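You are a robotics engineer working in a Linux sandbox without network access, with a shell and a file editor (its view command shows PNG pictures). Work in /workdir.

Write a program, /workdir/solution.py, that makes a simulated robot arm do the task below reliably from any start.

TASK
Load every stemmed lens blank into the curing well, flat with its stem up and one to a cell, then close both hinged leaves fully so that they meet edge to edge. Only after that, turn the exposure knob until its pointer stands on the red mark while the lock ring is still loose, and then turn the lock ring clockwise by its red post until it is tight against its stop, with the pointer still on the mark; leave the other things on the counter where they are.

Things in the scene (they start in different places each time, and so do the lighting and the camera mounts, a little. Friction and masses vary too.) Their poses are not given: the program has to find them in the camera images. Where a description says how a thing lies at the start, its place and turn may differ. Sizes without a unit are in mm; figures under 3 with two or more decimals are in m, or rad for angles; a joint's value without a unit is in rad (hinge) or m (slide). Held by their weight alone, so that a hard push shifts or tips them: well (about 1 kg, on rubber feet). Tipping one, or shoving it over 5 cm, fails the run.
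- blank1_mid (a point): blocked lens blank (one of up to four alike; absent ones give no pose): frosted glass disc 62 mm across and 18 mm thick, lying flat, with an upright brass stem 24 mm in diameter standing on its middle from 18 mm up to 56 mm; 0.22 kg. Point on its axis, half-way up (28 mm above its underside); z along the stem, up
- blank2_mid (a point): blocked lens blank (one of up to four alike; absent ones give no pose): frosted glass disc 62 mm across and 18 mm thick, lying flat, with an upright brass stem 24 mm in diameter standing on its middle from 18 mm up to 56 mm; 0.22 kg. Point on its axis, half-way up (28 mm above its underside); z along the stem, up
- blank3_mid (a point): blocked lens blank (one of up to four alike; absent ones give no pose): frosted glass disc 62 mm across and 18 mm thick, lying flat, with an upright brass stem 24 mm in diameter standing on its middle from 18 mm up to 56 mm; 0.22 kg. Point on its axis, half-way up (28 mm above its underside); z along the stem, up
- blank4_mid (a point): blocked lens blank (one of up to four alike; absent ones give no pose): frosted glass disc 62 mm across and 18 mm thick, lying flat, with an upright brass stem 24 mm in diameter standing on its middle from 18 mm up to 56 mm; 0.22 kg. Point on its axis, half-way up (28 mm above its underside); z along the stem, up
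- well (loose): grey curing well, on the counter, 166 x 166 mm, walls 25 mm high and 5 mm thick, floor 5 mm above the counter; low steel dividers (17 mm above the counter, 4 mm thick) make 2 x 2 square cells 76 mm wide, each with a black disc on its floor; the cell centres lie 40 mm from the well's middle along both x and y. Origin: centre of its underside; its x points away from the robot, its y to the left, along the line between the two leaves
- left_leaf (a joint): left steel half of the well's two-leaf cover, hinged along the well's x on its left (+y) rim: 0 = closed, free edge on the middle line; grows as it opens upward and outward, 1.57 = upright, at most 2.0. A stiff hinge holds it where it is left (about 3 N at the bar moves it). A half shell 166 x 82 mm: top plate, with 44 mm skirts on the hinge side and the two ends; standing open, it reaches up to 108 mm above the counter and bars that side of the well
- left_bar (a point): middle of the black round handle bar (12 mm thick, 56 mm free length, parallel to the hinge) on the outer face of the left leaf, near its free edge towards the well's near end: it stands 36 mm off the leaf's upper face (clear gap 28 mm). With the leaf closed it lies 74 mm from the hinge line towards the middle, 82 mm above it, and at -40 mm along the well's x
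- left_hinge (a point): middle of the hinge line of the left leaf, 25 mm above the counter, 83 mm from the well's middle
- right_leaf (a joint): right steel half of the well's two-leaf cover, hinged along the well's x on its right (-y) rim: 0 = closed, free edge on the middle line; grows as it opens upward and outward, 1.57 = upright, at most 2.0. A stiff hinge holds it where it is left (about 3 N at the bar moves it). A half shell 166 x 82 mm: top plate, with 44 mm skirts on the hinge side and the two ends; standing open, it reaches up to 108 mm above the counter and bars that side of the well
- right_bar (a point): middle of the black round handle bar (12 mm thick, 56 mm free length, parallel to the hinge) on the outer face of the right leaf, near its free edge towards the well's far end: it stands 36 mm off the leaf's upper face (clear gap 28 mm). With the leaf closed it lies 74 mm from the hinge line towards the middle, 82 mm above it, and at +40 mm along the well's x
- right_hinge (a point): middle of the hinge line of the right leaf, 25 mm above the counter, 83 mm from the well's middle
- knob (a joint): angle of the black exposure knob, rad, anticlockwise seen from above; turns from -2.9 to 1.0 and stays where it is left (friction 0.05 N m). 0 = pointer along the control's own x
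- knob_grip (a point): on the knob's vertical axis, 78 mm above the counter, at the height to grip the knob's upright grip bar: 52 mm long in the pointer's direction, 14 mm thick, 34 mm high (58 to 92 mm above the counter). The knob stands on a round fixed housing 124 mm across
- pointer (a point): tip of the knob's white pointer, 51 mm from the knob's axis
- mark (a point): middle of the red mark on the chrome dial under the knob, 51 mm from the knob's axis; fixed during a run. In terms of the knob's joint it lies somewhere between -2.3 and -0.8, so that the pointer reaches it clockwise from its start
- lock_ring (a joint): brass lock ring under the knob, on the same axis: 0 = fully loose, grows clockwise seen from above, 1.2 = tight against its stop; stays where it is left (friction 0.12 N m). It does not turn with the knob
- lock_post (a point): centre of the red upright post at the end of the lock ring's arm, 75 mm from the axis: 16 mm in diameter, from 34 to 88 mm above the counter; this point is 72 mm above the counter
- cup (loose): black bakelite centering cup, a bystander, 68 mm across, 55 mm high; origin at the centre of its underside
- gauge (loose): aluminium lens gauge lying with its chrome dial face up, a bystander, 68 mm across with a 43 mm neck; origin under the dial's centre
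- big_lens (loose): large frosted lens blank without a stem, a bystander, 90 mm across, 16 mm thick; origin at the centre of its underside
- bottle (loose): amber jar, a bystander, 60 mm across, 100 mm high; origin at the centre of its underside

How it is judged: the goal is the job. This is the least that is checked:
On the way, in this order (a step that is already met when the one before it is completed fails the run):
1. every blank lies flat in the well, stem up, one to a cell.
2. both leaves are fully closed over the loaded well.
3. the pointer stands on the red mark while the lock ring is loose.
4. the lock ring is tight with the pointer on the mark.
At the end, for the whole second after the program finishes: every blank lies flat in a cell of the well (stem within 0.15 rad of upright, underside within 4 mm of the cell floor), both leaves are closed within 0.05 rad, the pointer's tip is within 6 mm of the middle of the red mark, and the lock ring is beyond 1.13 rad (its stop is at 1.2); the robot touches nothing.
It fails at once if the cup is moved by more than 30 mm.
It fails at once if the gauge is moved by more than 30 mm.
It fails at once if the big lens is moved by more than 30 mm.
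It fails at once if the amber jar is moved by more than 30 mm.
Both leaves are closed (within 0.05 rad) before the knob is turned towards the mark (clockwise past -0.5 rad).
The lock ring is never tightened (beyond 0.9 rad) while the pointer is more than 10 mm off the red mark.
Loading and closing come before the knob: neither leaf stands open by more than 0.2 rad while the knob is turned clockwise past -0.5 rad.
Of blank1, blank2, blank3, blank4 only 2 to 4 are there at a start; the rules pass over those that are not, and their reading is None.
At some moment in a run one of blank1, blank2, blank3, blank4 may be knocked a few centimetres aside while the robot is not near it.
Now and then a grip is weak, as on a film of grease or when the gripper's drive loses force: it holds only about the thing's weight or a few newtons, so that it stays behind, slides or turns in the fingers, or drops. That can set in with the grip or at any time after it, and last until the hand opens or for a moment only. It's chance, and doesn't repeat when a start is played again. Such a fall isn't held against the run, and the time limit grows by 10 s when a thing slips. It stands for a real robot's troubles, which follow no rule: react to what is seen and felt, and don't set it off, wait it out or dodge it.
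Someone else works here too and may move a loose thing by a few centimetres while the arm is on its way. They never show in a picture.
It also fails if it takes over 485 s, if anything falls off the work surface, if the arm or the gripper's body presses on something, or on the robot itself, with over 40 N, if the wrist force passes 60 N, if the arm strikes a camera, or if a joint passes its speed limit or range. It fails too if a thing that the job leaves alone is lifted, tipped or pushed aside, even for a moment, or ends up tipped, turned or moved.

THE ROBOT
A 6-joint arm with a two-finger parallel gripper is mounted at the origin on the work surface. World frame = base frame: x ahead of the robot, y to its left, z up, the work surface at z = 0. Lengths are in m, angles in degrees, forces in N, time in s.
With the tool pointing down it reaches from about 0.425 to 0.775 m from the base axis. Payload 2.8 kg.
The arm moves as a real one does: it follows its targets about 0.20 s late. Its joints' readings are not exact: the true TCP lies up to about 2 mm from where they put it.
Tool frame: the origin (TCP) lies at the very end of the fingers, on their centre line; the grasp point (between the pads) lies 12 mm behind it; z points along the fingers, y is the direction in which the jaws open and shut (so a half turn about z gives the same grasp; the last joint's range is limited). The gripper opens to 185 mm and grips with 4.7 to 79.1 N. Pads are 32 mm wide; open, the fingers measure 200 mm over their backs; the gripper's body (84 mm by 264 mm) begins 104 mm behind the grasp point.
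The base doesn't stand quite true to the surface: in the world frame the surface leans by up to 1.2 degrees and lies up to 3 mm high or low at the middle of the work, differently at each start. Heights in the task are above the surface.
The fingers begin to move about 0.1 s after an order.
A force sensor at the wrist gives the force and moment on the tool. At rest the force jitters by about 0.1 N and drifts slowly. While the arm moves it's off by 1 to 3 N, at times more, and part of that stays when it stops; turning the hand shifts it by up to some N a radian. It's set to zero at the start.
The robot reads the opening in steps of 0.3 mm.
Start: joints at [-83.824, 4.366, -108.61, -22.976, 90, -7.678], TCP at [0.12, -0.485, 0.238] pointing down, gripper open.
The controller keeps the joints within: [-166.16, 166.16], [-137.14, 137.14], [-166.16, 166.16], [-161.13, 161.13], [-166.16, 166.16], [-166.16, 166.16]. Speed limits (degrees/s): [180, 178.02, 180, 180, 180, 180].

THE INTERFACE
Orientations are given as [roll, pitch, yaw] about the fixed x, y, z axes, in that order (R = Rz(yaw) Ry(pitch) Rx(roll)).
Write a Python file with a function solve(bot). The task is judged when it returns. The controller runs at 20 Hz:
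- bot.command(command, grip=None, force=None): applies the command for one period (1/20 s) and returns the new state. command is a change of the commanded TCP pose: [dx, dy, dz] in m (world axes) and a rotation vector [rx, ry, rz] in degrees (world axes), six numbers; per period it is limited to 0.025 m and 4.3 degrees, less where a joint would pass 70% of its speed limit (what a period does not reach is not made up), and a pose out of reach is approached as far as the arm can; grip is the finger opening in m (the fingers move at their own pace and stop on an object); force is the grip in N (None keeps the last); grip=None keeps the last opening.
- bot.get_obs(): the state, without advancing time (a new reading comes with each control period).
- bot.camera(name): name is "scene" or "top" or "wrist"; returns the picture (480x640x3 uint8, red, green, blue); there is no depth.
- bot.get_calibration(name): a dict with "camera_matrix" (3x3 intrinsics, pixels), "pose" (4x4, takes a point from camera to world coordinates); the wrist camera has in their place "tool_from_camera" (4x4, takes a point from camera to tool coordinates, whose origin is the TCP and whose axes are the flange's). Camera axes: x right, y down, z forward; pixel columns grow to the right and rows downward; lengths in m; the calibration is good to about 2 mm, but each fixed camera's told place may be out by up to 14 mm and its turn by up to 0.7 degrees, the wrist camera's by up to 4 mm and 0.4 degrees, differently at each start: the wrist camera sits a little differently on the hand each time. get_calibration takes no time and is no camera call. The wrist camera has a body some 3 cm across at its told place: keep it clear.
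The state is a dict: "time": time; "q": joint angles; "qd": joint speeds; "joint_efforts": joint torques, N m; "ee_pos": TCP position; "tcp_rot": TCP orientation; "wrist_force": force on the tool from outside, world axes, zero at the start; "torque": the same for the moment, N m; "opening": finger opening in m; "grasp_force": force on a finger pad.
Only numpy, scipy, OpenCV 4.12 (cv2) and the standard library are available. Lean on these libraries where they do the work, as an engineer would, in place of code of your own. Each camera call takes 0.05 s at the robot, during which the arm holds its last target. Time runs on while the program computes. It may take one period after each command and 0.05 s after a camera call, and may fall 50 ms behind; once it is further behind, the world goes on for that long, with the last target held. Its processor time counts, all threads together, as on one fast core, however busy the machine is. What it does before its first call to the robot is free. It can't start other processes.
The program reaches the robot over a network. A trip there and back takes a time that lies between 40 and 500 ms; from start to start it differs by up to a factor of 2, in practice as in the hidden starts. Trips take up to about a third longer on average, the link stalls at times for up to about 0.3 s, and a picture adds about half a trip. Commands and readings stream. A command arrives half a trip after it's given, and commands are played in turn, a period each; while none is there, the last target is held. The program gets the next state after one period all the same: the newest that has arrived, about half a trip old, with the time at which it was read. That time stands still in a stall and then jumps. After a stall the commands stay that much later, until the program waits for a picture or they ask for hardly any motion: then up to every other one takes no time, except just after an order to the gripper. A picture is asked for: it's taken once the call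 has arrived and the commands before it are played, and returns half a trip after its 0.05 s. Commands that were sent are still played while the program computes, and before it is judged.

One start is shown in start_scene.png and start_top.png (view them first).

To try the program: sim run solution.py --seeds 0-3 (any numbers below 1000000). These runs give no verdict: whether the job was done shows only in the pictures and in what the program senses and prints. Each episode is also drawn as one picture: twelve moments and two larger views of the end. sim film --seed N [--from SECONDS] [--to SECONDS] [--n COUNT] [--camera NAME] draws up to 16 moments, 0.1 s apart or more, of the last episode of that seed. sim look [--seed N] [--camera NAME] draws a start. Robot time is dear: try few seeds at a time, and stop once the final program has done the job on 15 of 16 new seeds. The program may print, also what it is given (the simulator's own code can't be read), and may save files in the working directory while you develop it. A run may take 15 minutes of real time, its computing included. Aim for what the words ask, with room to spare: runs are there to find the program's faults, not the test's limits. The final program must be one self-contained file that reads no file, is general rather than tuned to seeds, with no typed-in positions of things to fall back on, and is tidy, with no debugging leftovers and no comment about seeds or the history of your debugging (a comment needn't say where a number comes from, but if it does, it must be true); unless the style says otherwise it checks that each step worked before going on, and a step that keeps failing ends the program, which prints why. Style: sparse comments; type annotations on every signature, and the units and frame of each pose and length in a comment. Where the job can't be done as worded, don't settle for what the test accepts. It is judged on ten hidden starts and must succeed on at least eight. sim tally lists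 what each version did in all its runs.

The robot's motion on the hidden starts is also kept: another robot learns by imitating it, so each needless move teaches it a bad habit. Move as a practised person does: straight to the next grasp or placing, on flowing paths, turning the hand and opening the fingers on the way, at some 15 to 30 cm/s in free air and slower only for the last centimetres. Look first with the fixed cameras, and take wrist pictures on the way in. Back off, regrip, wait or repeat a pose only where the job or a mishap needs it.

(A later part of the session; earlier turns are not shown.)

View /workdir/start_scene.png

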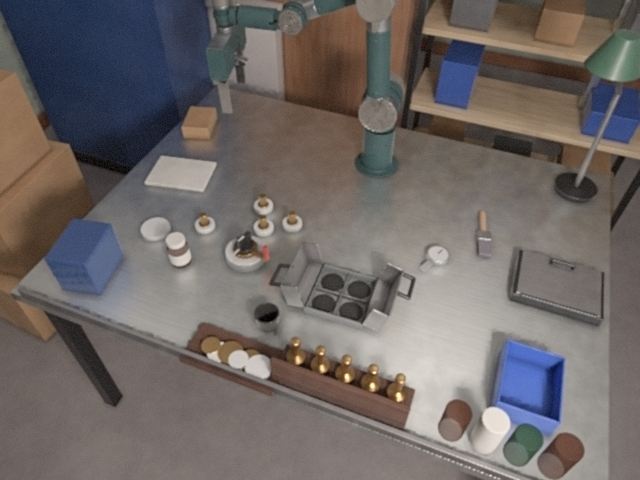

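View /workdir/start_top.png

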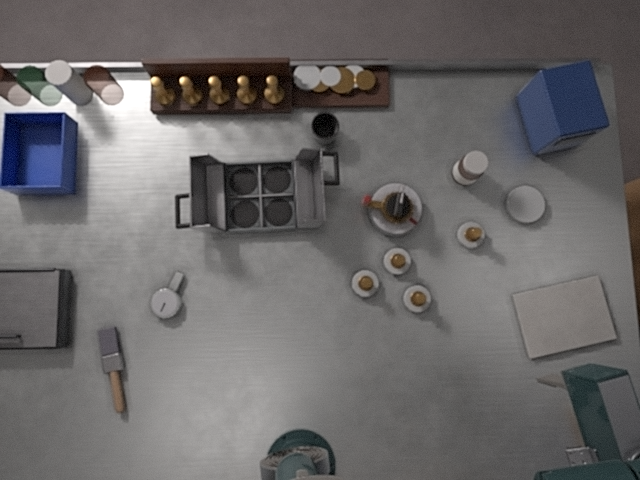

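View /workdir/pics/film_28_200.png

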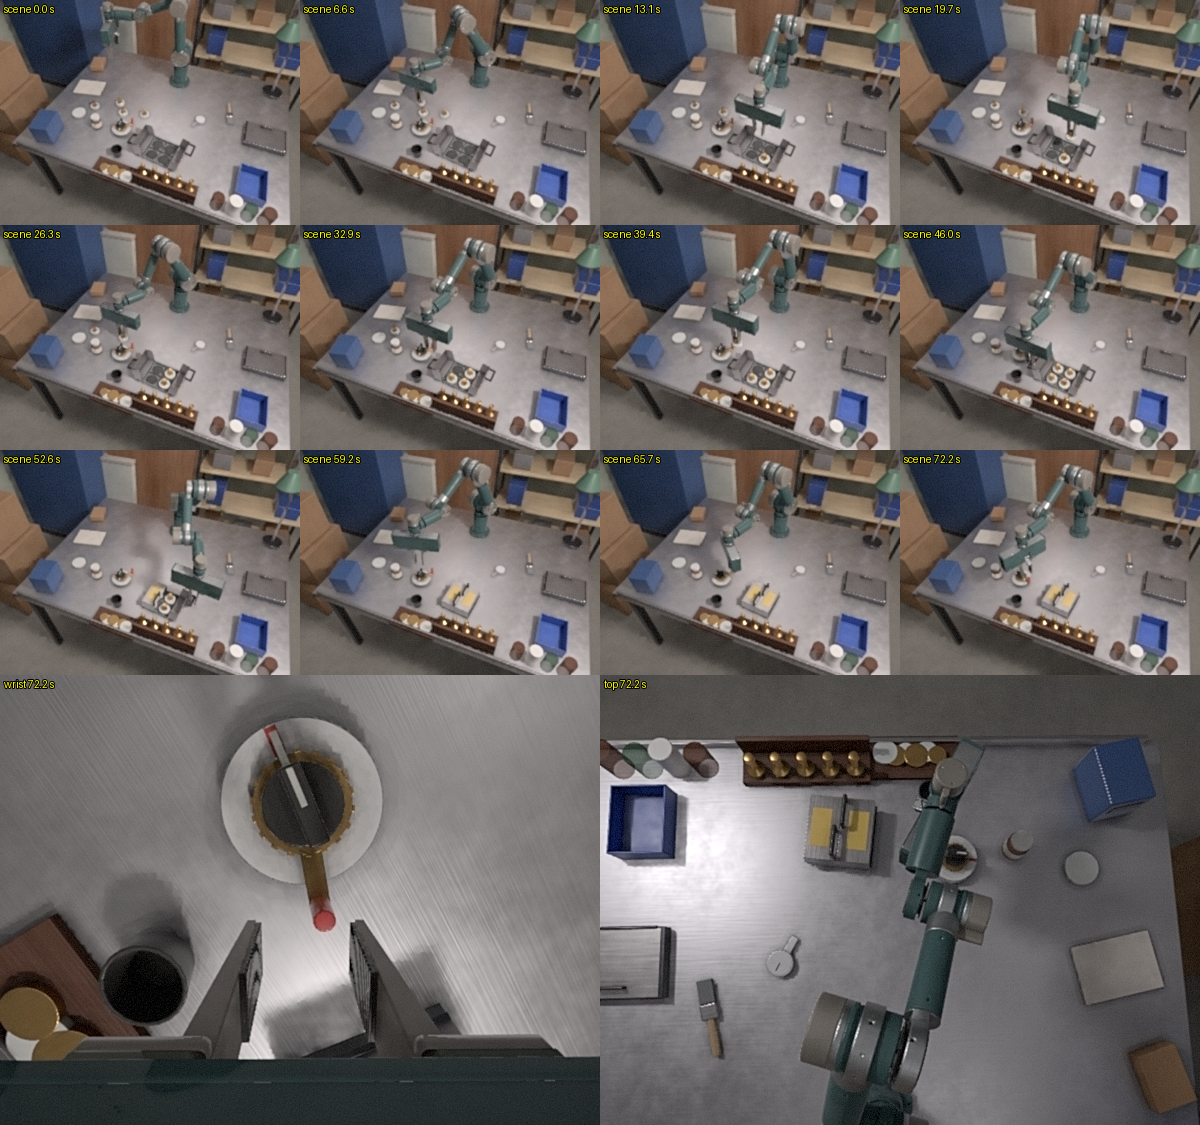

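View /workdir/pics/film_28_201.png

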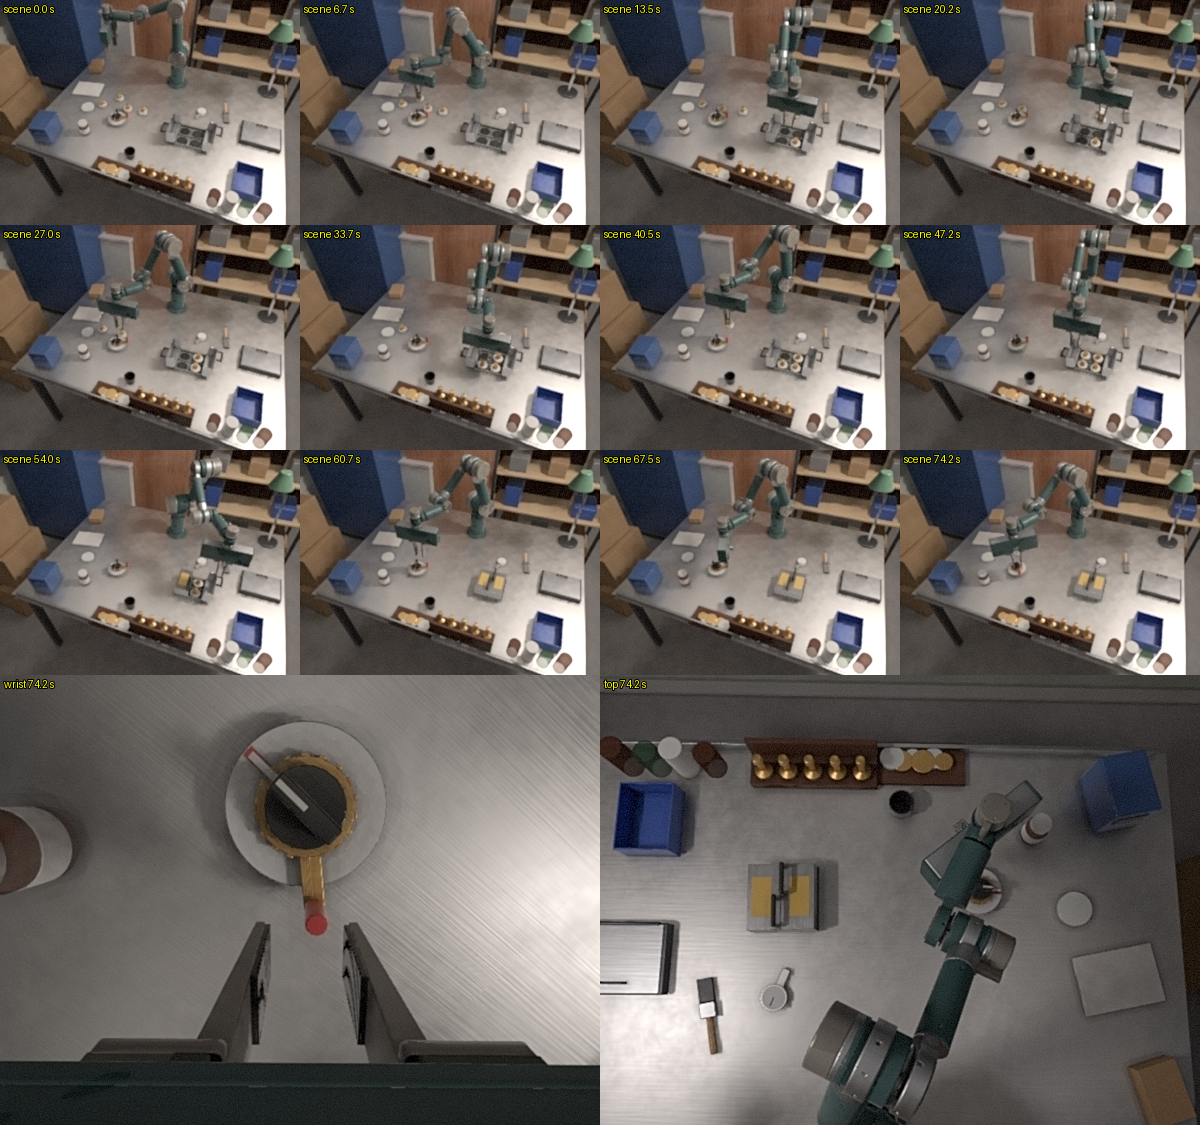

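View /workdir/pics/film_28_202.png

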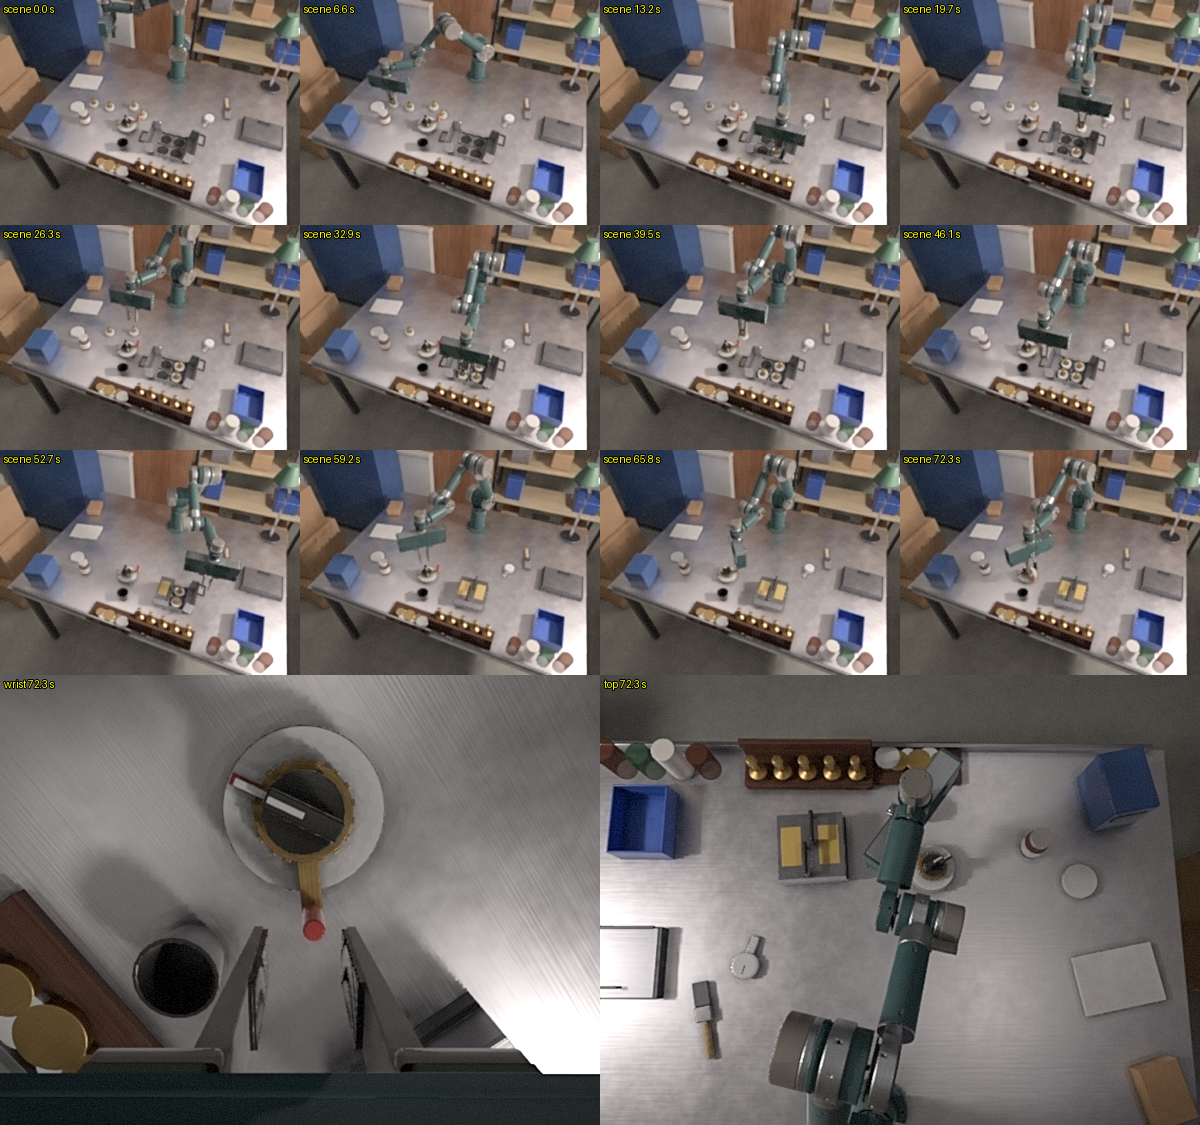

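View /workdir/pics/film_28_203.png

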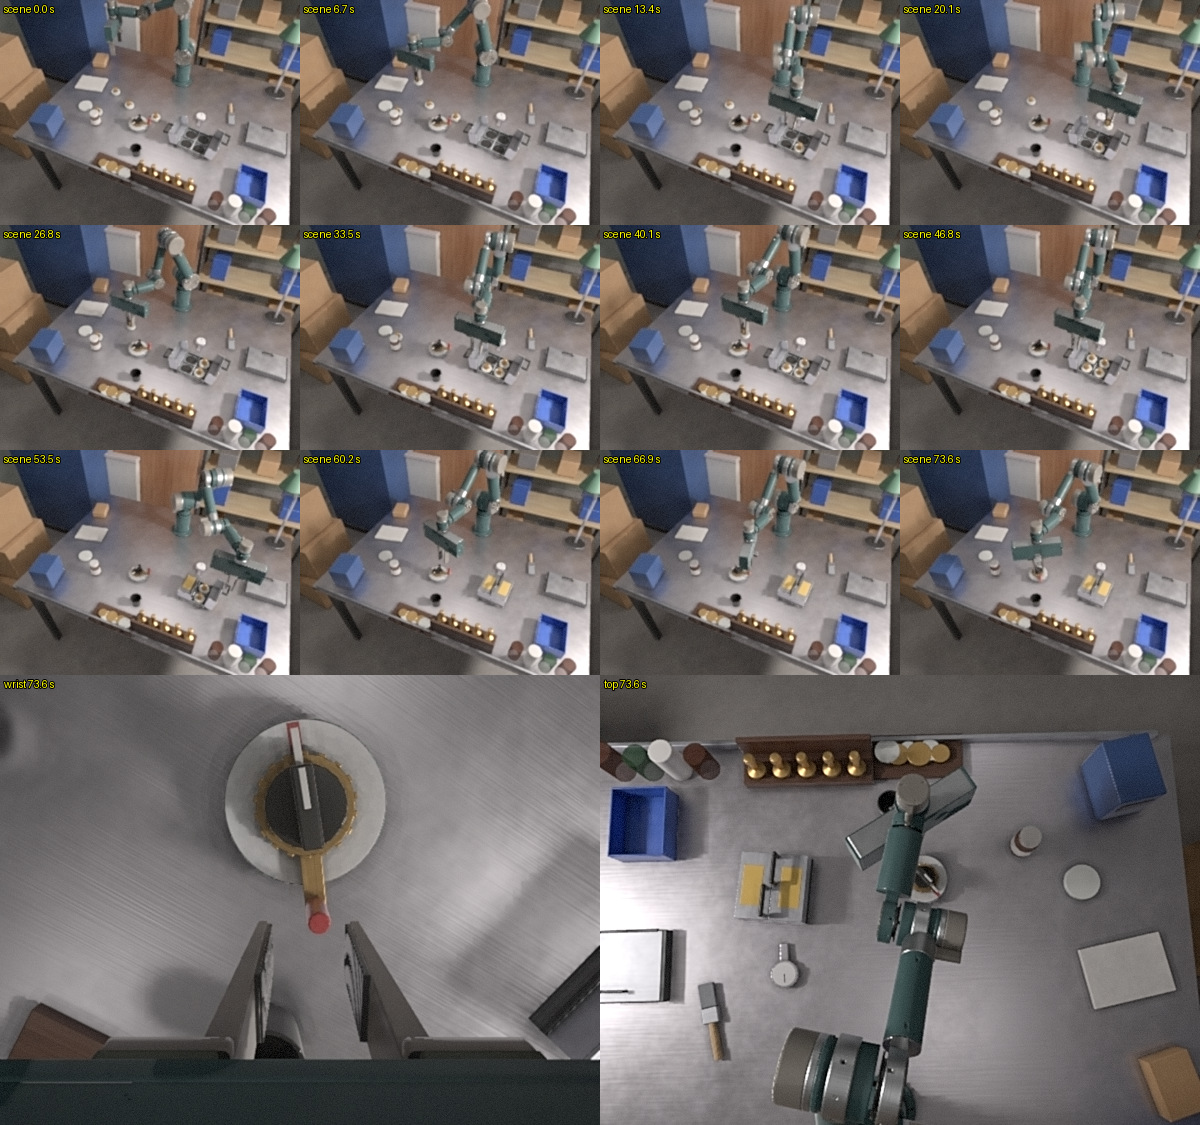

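```bash
cd /workdir && sim run solution.py --seeds 204-209
```

```text
seed 204: ran (74.68 s, 0.94 s of it while the program computed)
  peaks (forces smoothed over 0.04 s; joint_speed as a share of its limit): {'wrist_N': 17.94, 'joint_speed': 0.42}; upsets: ['blank1 knocked at 23.8 s']
  printed:
    done: 4 blanks loaded, leaves closed, pointer on the mark, ring tight
seed 205: ran (53.7 s, 0.83 s of it while the program computed)
  peaks (forces smoothed over 0.04 s; joint_speed as a share of its limit): {'wrist_N': 17.34, 'joint_speed': 0.42}; upsets: ['well was moved 21 mm at 12.3 s', 'blank3 knocked at 13.4 s']
  printed:
    a blank slipped out of the fingers
    done: 2 blanks loaded, leaves closed, pointer on the mark, ring tight
seed 206: ran (71.23 s, 1.07 s of it while the program computed)
  peaks (forces smoothed over 0.04 s; joint_speed as a share of its limit): {'wrist_N': 17.22, 'joint_speed': 0.42}; upsets: ['blank1 was moved 22 mm at 6.1 s', 'blank3 knocked at 59.9 s']
  printed:
    done: 4 blanks loaded, leaves closed, pointer on the mark, ring tight
seed 207: ran (59.18 s, 1.19 s of it while the program computed)
  peaks (forces smoothed over 0.04 s; joint_speed as a share of its limit): {'wrist_N': 17.24, 'joint_speed': 0.43}; upsets: ['well was moved 16 mm at 8.0 s', 'blank3 knocked at 46.0 s']
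  printed:
    done: 3 blanks loaded, leaves closed, pointer on the mark, ring tight
seed 208: ran (71.75 s, 1.18 s of it while the program computed)
  peaks (forces smoothed over 0.04 s; joint_speed as a share of its limit): {'wrist_N': 17.49, 'joint_speed': 0.42}; upsets: ['blank1 knocked at 31.3 s']
  printed:
    done: 4 blanks loaded, leaves closed, pointer on the mark, ring tight
seed 209: ran (75.07 s, 1.36 s of it while the program computed)
  peaks (forces smoothed over 0.04 s; joint_speed as a share of its limit): {'wrist_N': 16.95, 'joint_speed': 0.42}
  printed:
    done: 4 blanks loaded, leaves closed, pointer on the mark, ring tight
seed 204 drawn, picture: /workdir/pics/film_34_204.png
seed 205 drawn, picture: /workdir/pics/film_34_205.png
seed 206 drawn, picture: /workdir/pics/film_34_206.png
seed 207 drawn, picture: /workdir/pics/film_34_207.png
seed 208 drawn, picture: /workdir/pics/film_34_208.png
seed 209 drawn, picture: /workdir/pics/film_34_209.png
6 run
```

```bash
cd /workdir && cat > mont.py <<'EOF'
import cv2,sys,glob,numpy as np
rows=[]
for s in sys.argv[1:]:
    im=cv2.imread(sorted(glob.glob(f'pics/film_*_{s}.png'))[-1])
    t=lambda i:im[(i//4)*225:(i//4+1)*225,(i%4)*300:(i%4+1)*300]
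    ids=(0,6,7,8)
    a=np.vstack([np.hstack([t(ids[0]),t(ids[1])]),np.hstack([t(ids[2]),t(ids[3])])])
    r=np.hstack([a,im[675:1125]]); cv2.putText(r,s,(610,50),0,1,(0,255,0),2); rows.append(r)
cv2.imwrite('m.png',np.vstack(rows))
EOF
python3 mont.py 204 205 206 && cp m.png m2.png && python3 mont.py 207 208 209
```

View /workdir/m2.png

View /workdir/m.png

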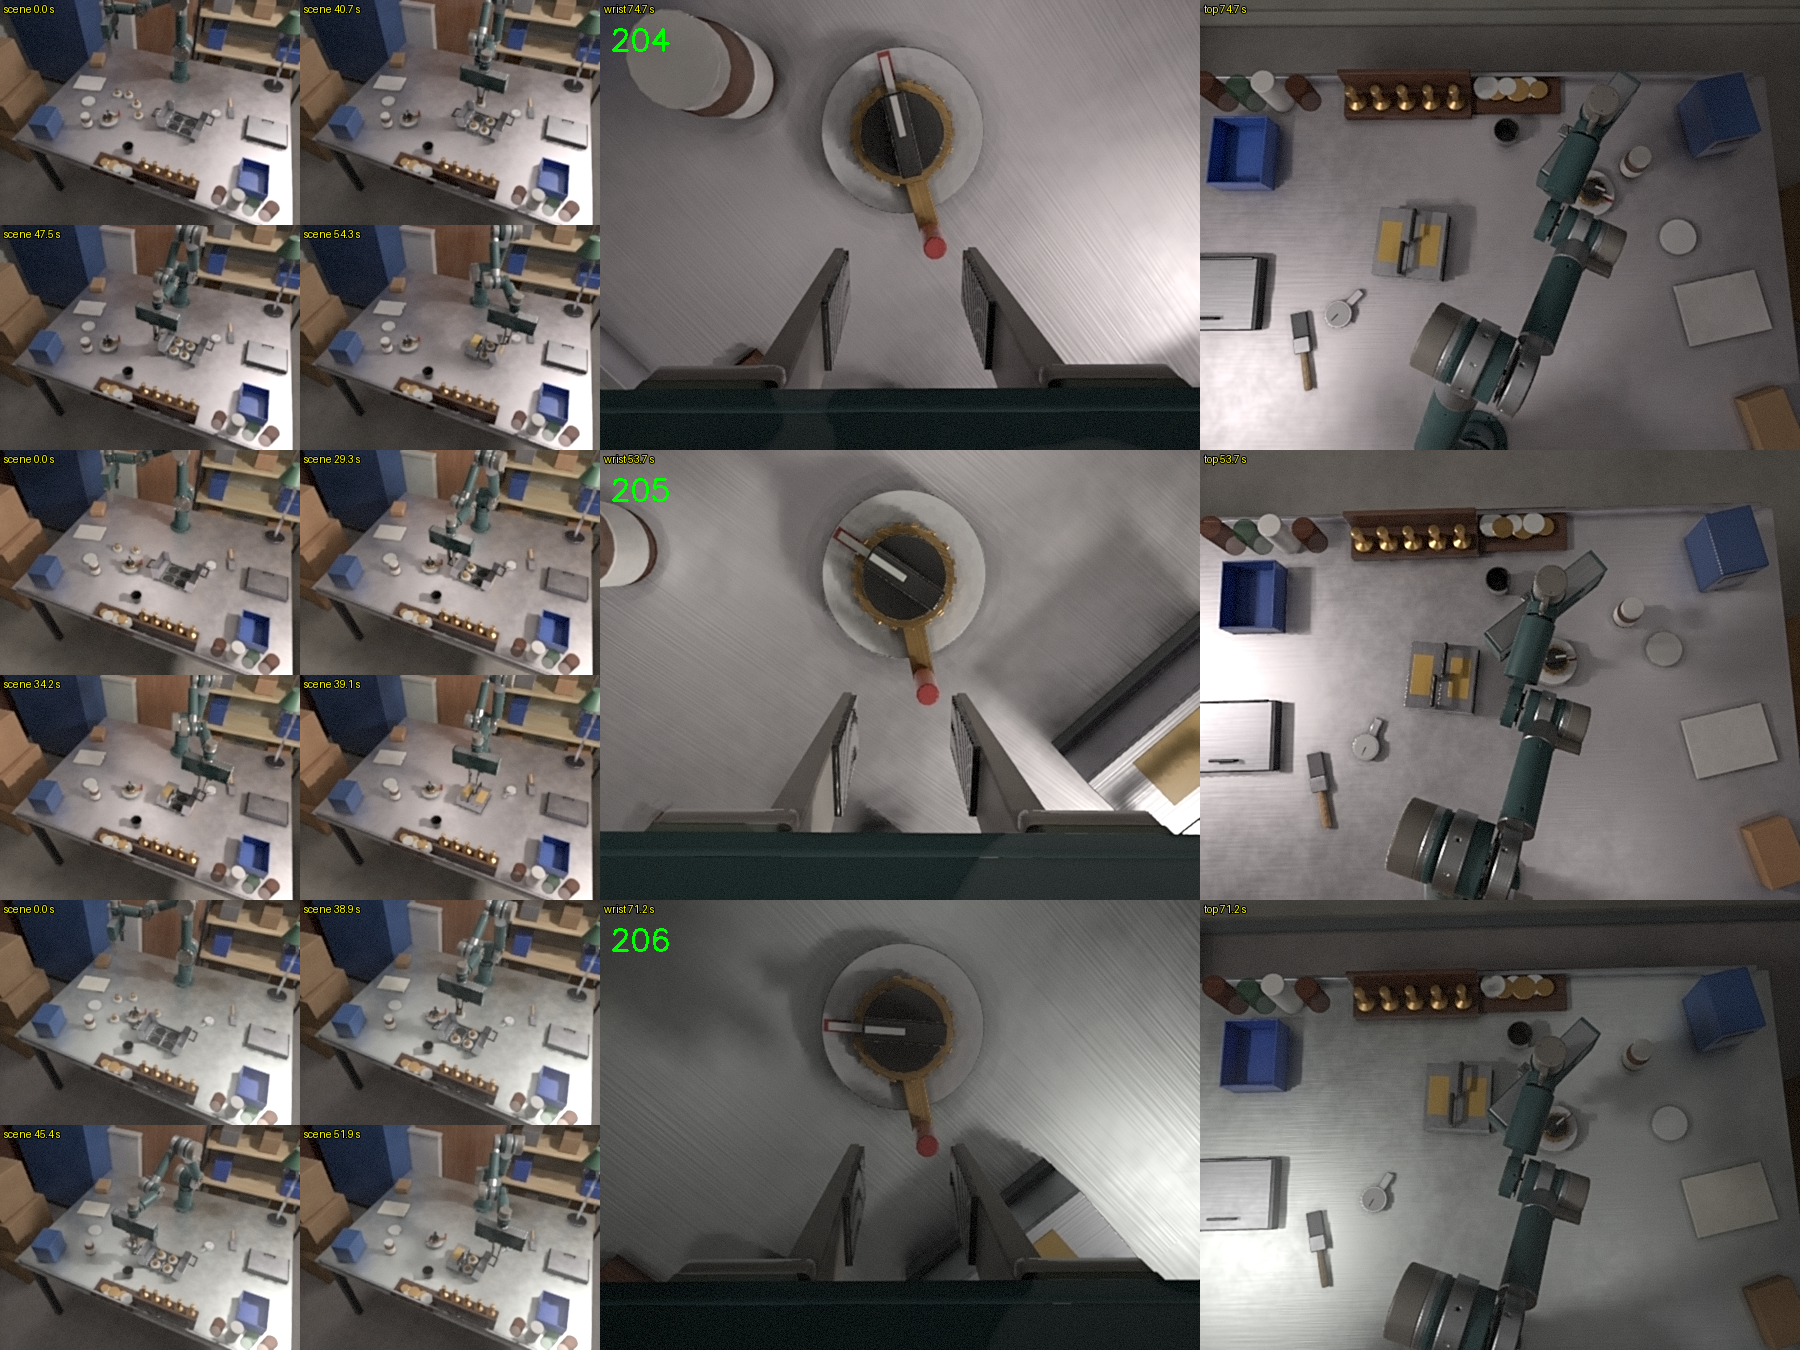

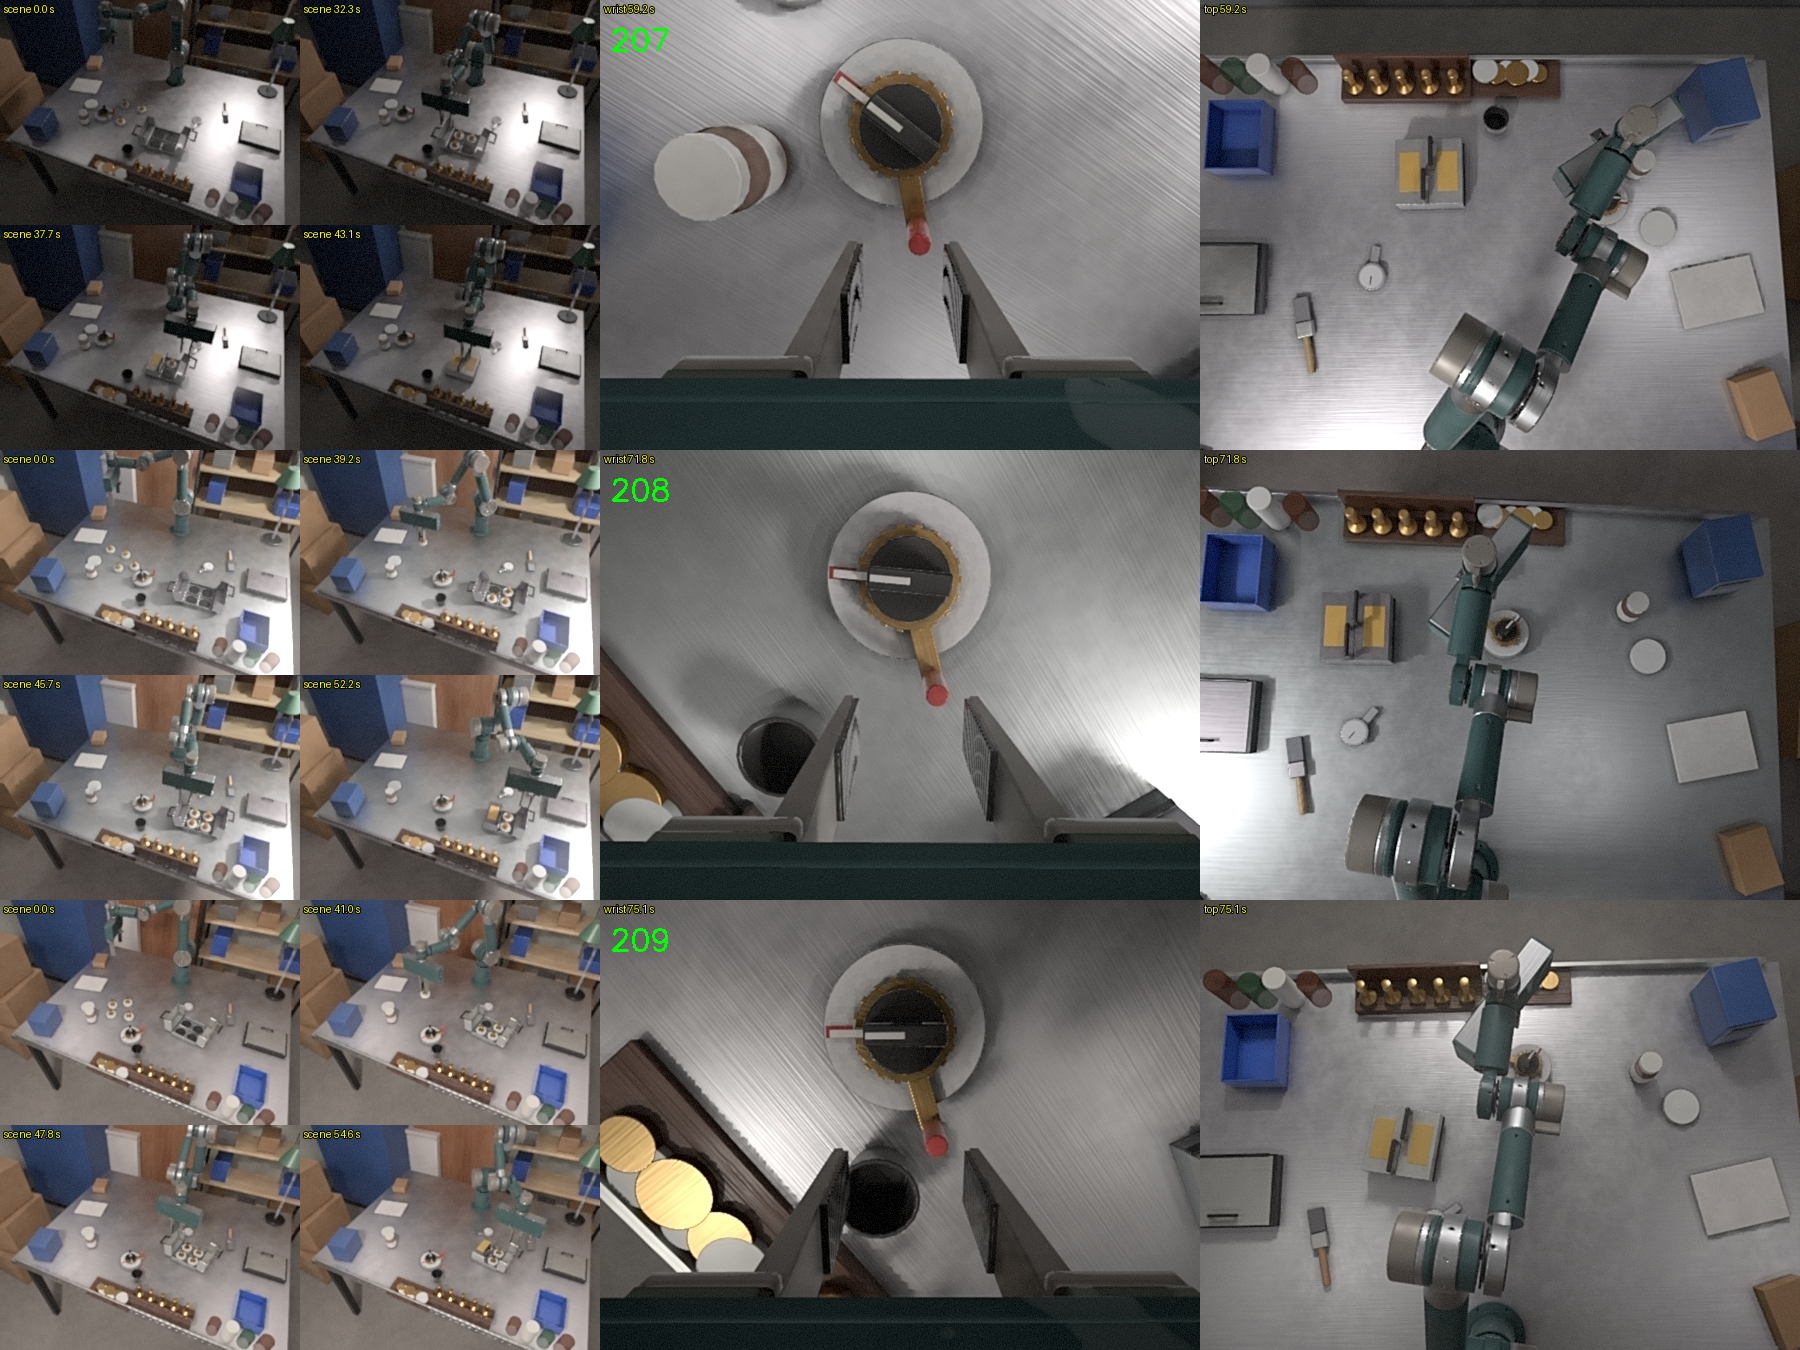

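```bash
cd /workdir && sim run solution.py --seeds 210-215; python3 mont.py 210 211 212 && cp m.png m2.png && python3 mont.py 213 214 215
```

View /workdir/m2.png

View /workdir/m.png

```text
seed 210: ran (60.73 s, 0.92 s of it while the program computed)
  peaks (forces smoothed over 0.04 s; joint_speed as a share of its limit): {'wrist_N': 16.03, 'joint_speed': 0.42}; upsets: ['blank1 was moved 23 mm at 7.5 s', 'blank2 knocked at 42.3 s']
  printed:
    done: 3 blanks loaded, leaves closed, pointer on the mark, ring tight
seed 211: ran (61.74 s, 1.07 s of it while the program computed)
  peaks (forces smoothed over 0.04 s; joint_speed as a share of its limit): {'wrist_N': 16.84, 'joint_speed': 0.42}; upsets: ['blank1 was moved 22 mm at 5.3 s', 'blank4 knocked at 28.1 s']
  printed:
    done: 3 blanks loaded, leaves closed, pointer on the mark, ring tight
seed 212: ran (69.46 s, 1.34 s of it while the program computed)
  peaks (forces smoothed over 0.04 s; joint_speed as a share of its limit): {'wrist_N': 17.51, 'joint_speed': 0.42}
  printed:
    done: 4 blanks loaded, leaves closed, pointer on the mark, ring tight
seed 213: ran (75.63 s, 1.2 s of it while the program computed)
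  peaks (forces smoothed over 0.04 s; joint_speed as a share of its limit): {'wrist_N': 17.38, 'joint_speed': 0.42}
  printed:
    a blank slipped out of the fingers
    done: 4 blanks loaded, leaves closed, pointer on the mark, ring tight
seed 214: ran (50.29 s, 0.85 s of it while the program computed)
  peaks (forces smoothed over 0.04 s; joint_speed as a share of its limit): {'wrist_N': 17.59, 'joint_speed': 0.42}; upsets: ['blank1 was moved 24 mm at 3.2 s', 'blank4 knocked at 28.0 s']
  printed:
    done: 2 blanks loaded, leaves closed, pointer on the mark, ring tight
seed 215: ran (60.93 s, 1.01 s of it while the program computed)
  peaks (forces smoothed over 0.04 s; joint_speed as a share of its limit): {'wrist_N': 17.48, 'joint_speed': 0.42}; upsets: ['blank1 was moved 25 mm at 3.8 s', 'blank1 knocked at 55.4 s']
  printed:
    done: 3 blanks loaded, leaves closed, pointer on the mark, ring tight
seed 210 drawn, picture: /workdir/pics/film_40_210.png
seed 211 drawn, picture: /workdir/pics/film_40_211.png
seed 212 drawn, picture: /workdir/pics/film_40_212.png
seed 213 drawn, picture: /workdir/pics/film_40_213.png
seed 214 drawn, picture: /workdir/pics/film_40_214.png
seed 215 drawn, picture: /workdir/pics/film_40_215.png
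6 run
```

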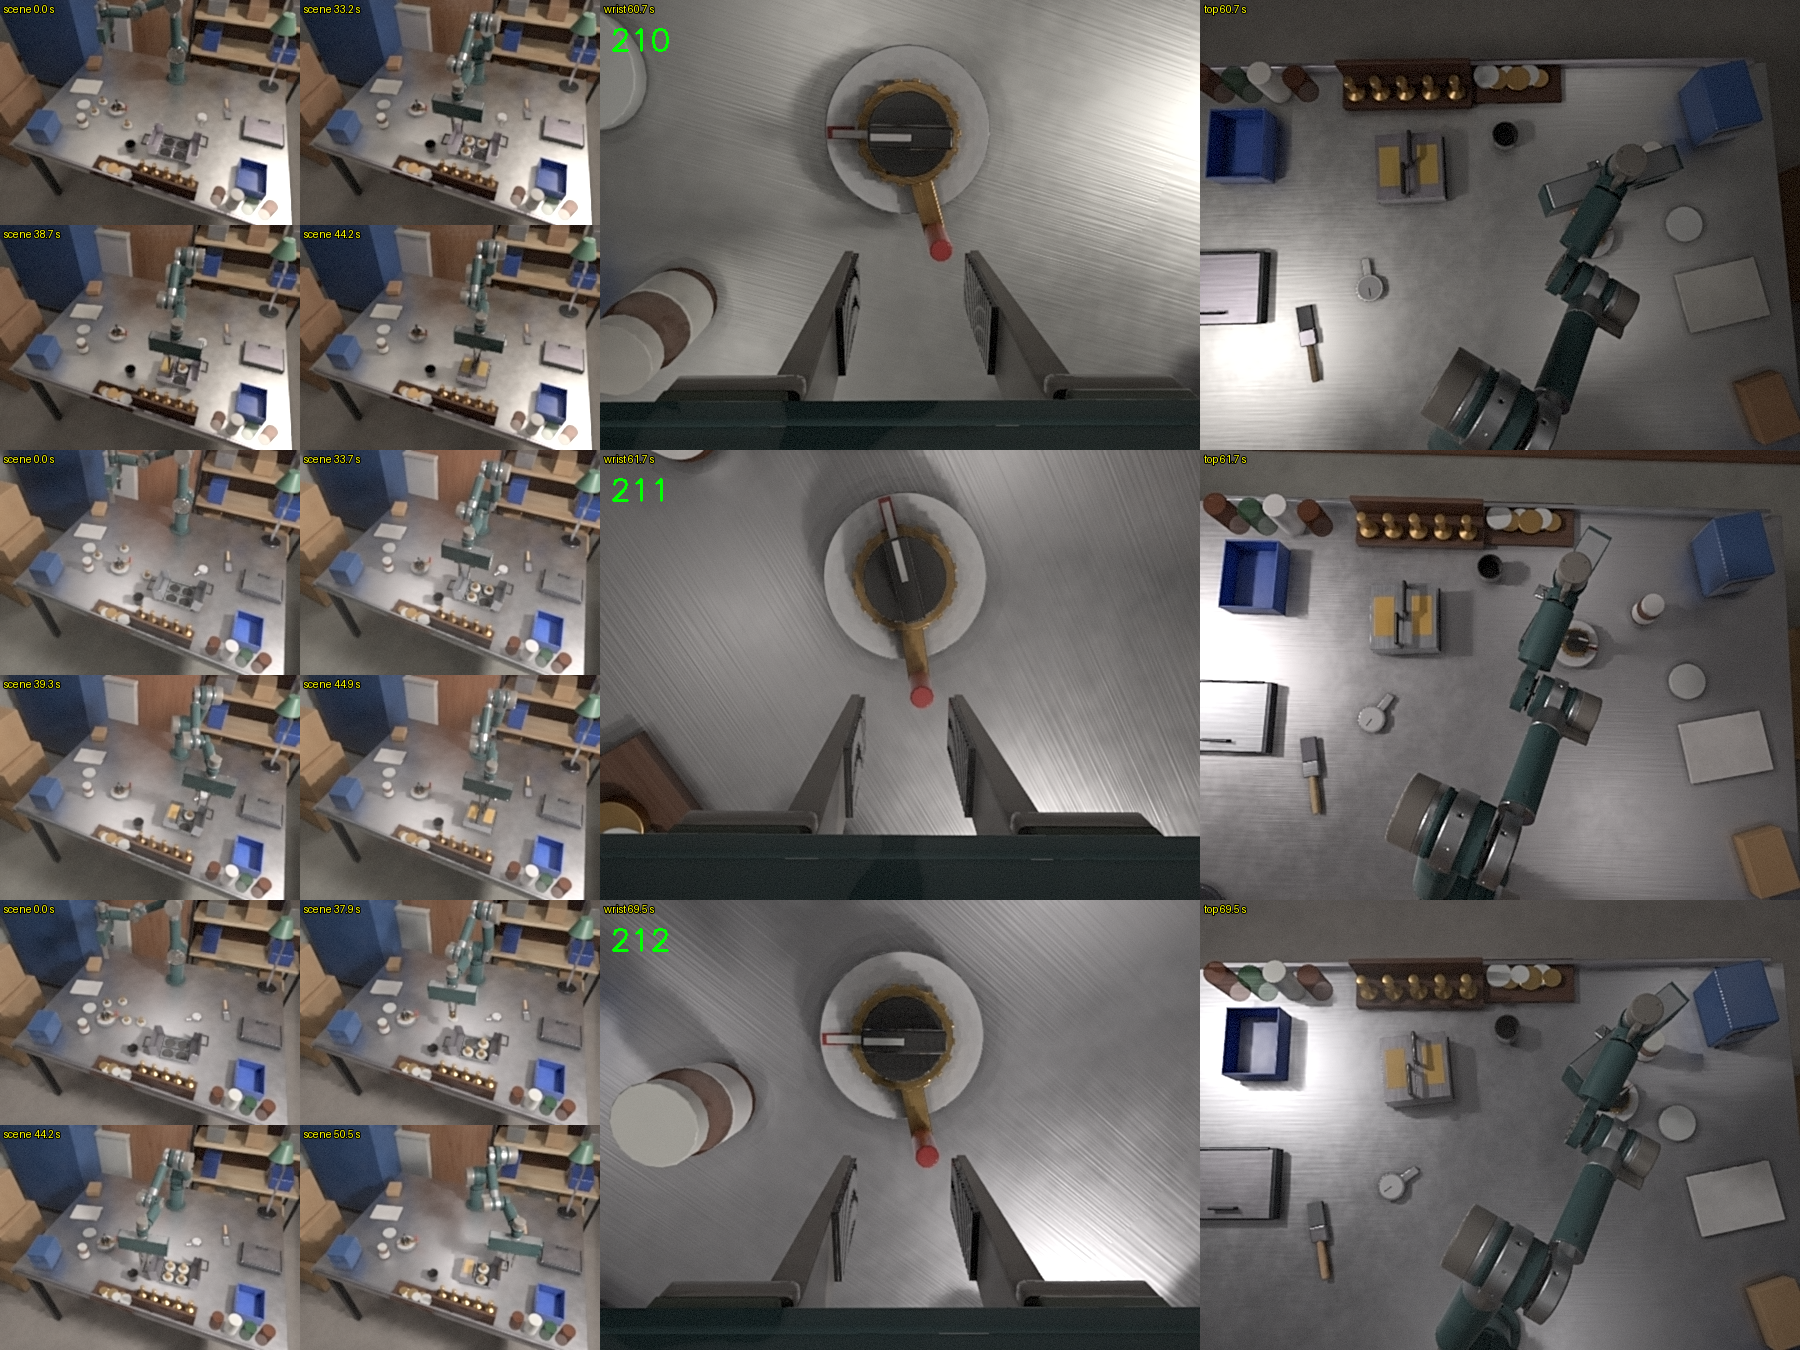

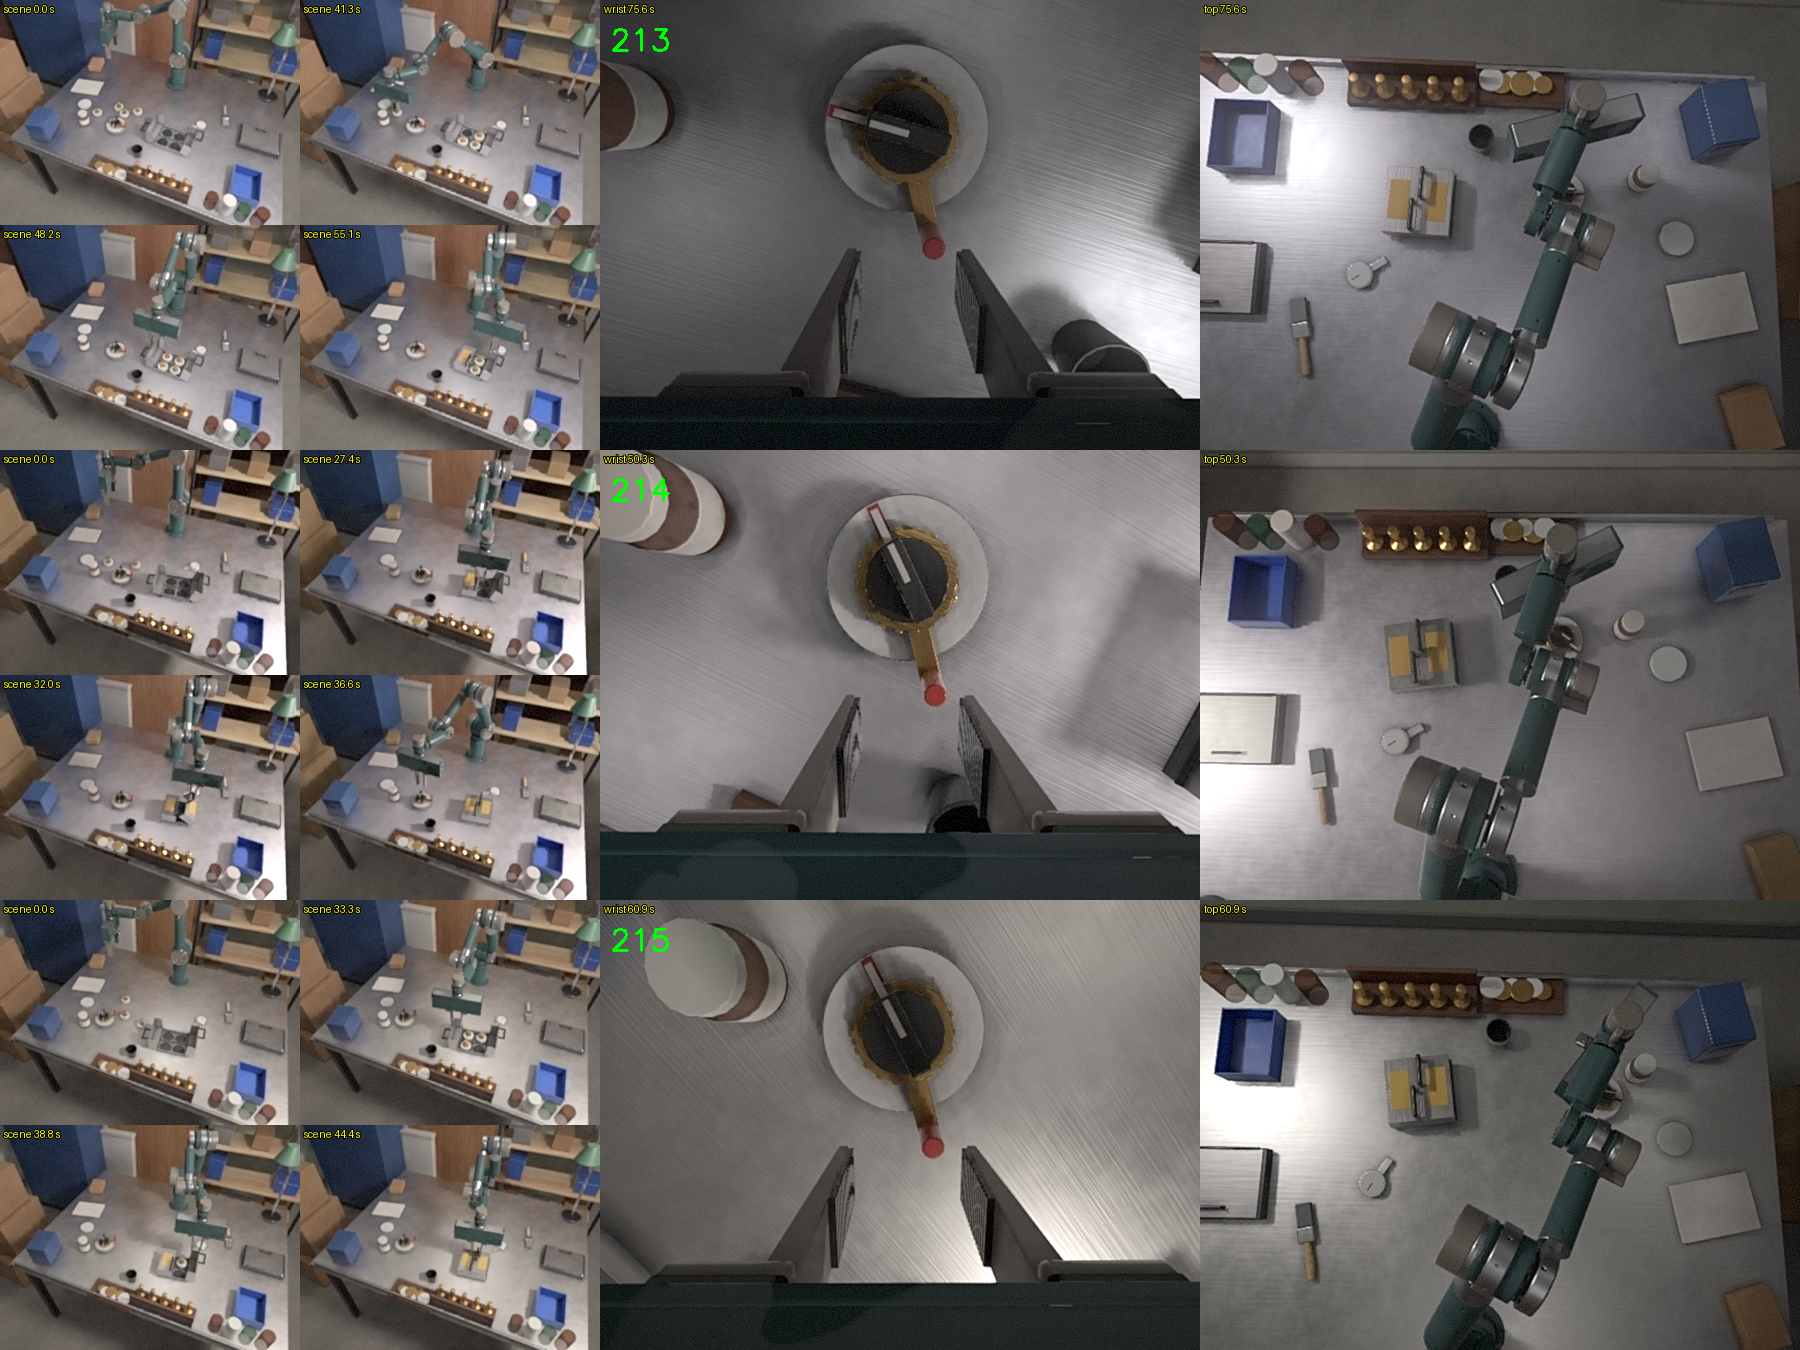

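```bash
cd /workdir && sim tally; cat part1.py part2.py | cmp - solution.py && grep -nE "open\(|pickle|seed|debug" solution.py; wc -l solution.py
```

```text
versions 1-3: 3 runs
version 4, dev.py: 1 runs, on seeds 1; peak wrist force 60 N, highest fall 1 mm, largest shift of a thing to be left alone 0 mm
version 5, dev.py: 1 runs, on seeds 1; peak wrist force 18 N, highest fall 0 mm, largest shift of a thing to be left alone 0 mm
version 6, dev.py: 4 runs, on seeds 2-5; peak wrist force 17 N, highest fall 2 mm, largest shift of a thing to be left alone 0 mm
version 7, dev2.py: 1 runs, on seeds 4; peak wrist force 17 N, highest fall 115 mm, largest shift of a thing to be left alone 0 mm
version 8, dev2.py: 1 runs, on seeds 12; peak wrist force 71 N, highest fall 79 mm, largest shift of a thing to be left alone 0 mm
version 9, dev2.py: 1 runs, on seeds 12; peak wrist force 4 N, highest fall 34 mm, largest shift of a thing to be left alone 0 mm
version 10, dev.py: 8 runs, on seeds 100-107; peak wrist force 18 N, highest fall 80 mm, largest shift of a thing to be left alone 0 mm
version 11, dev2.py: 1 runs, on seeds 12; peak wrist force 8 N, highest fall 34 mm, largest shift of a thing to be left alone 0 mm
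version 12, dev2.py: 1 runs, on seeds 13; peak wrist force 7 N, highest fall 79 mm, largest shift of a thing to be left alone 0 mm
version 13, dev2.py: 1 runs, on seeds 13; peak wrist force 54 N, highest fall 102 mm, largest shift of a thing to be left alone 0 mm
version 14, dev2.py: 1 runs, on seeds 13; peak wrist force 17 N, highest fall 90 mm, largest shift of a thing to be left alone 0 mm
version 15, solution.py as it stands: 16 runs, on seeds 200-215; peak wrist force 18 N, highest fall 22 mm, largest shift of a thing to be left alone 0 mm
1250 solution.py
```

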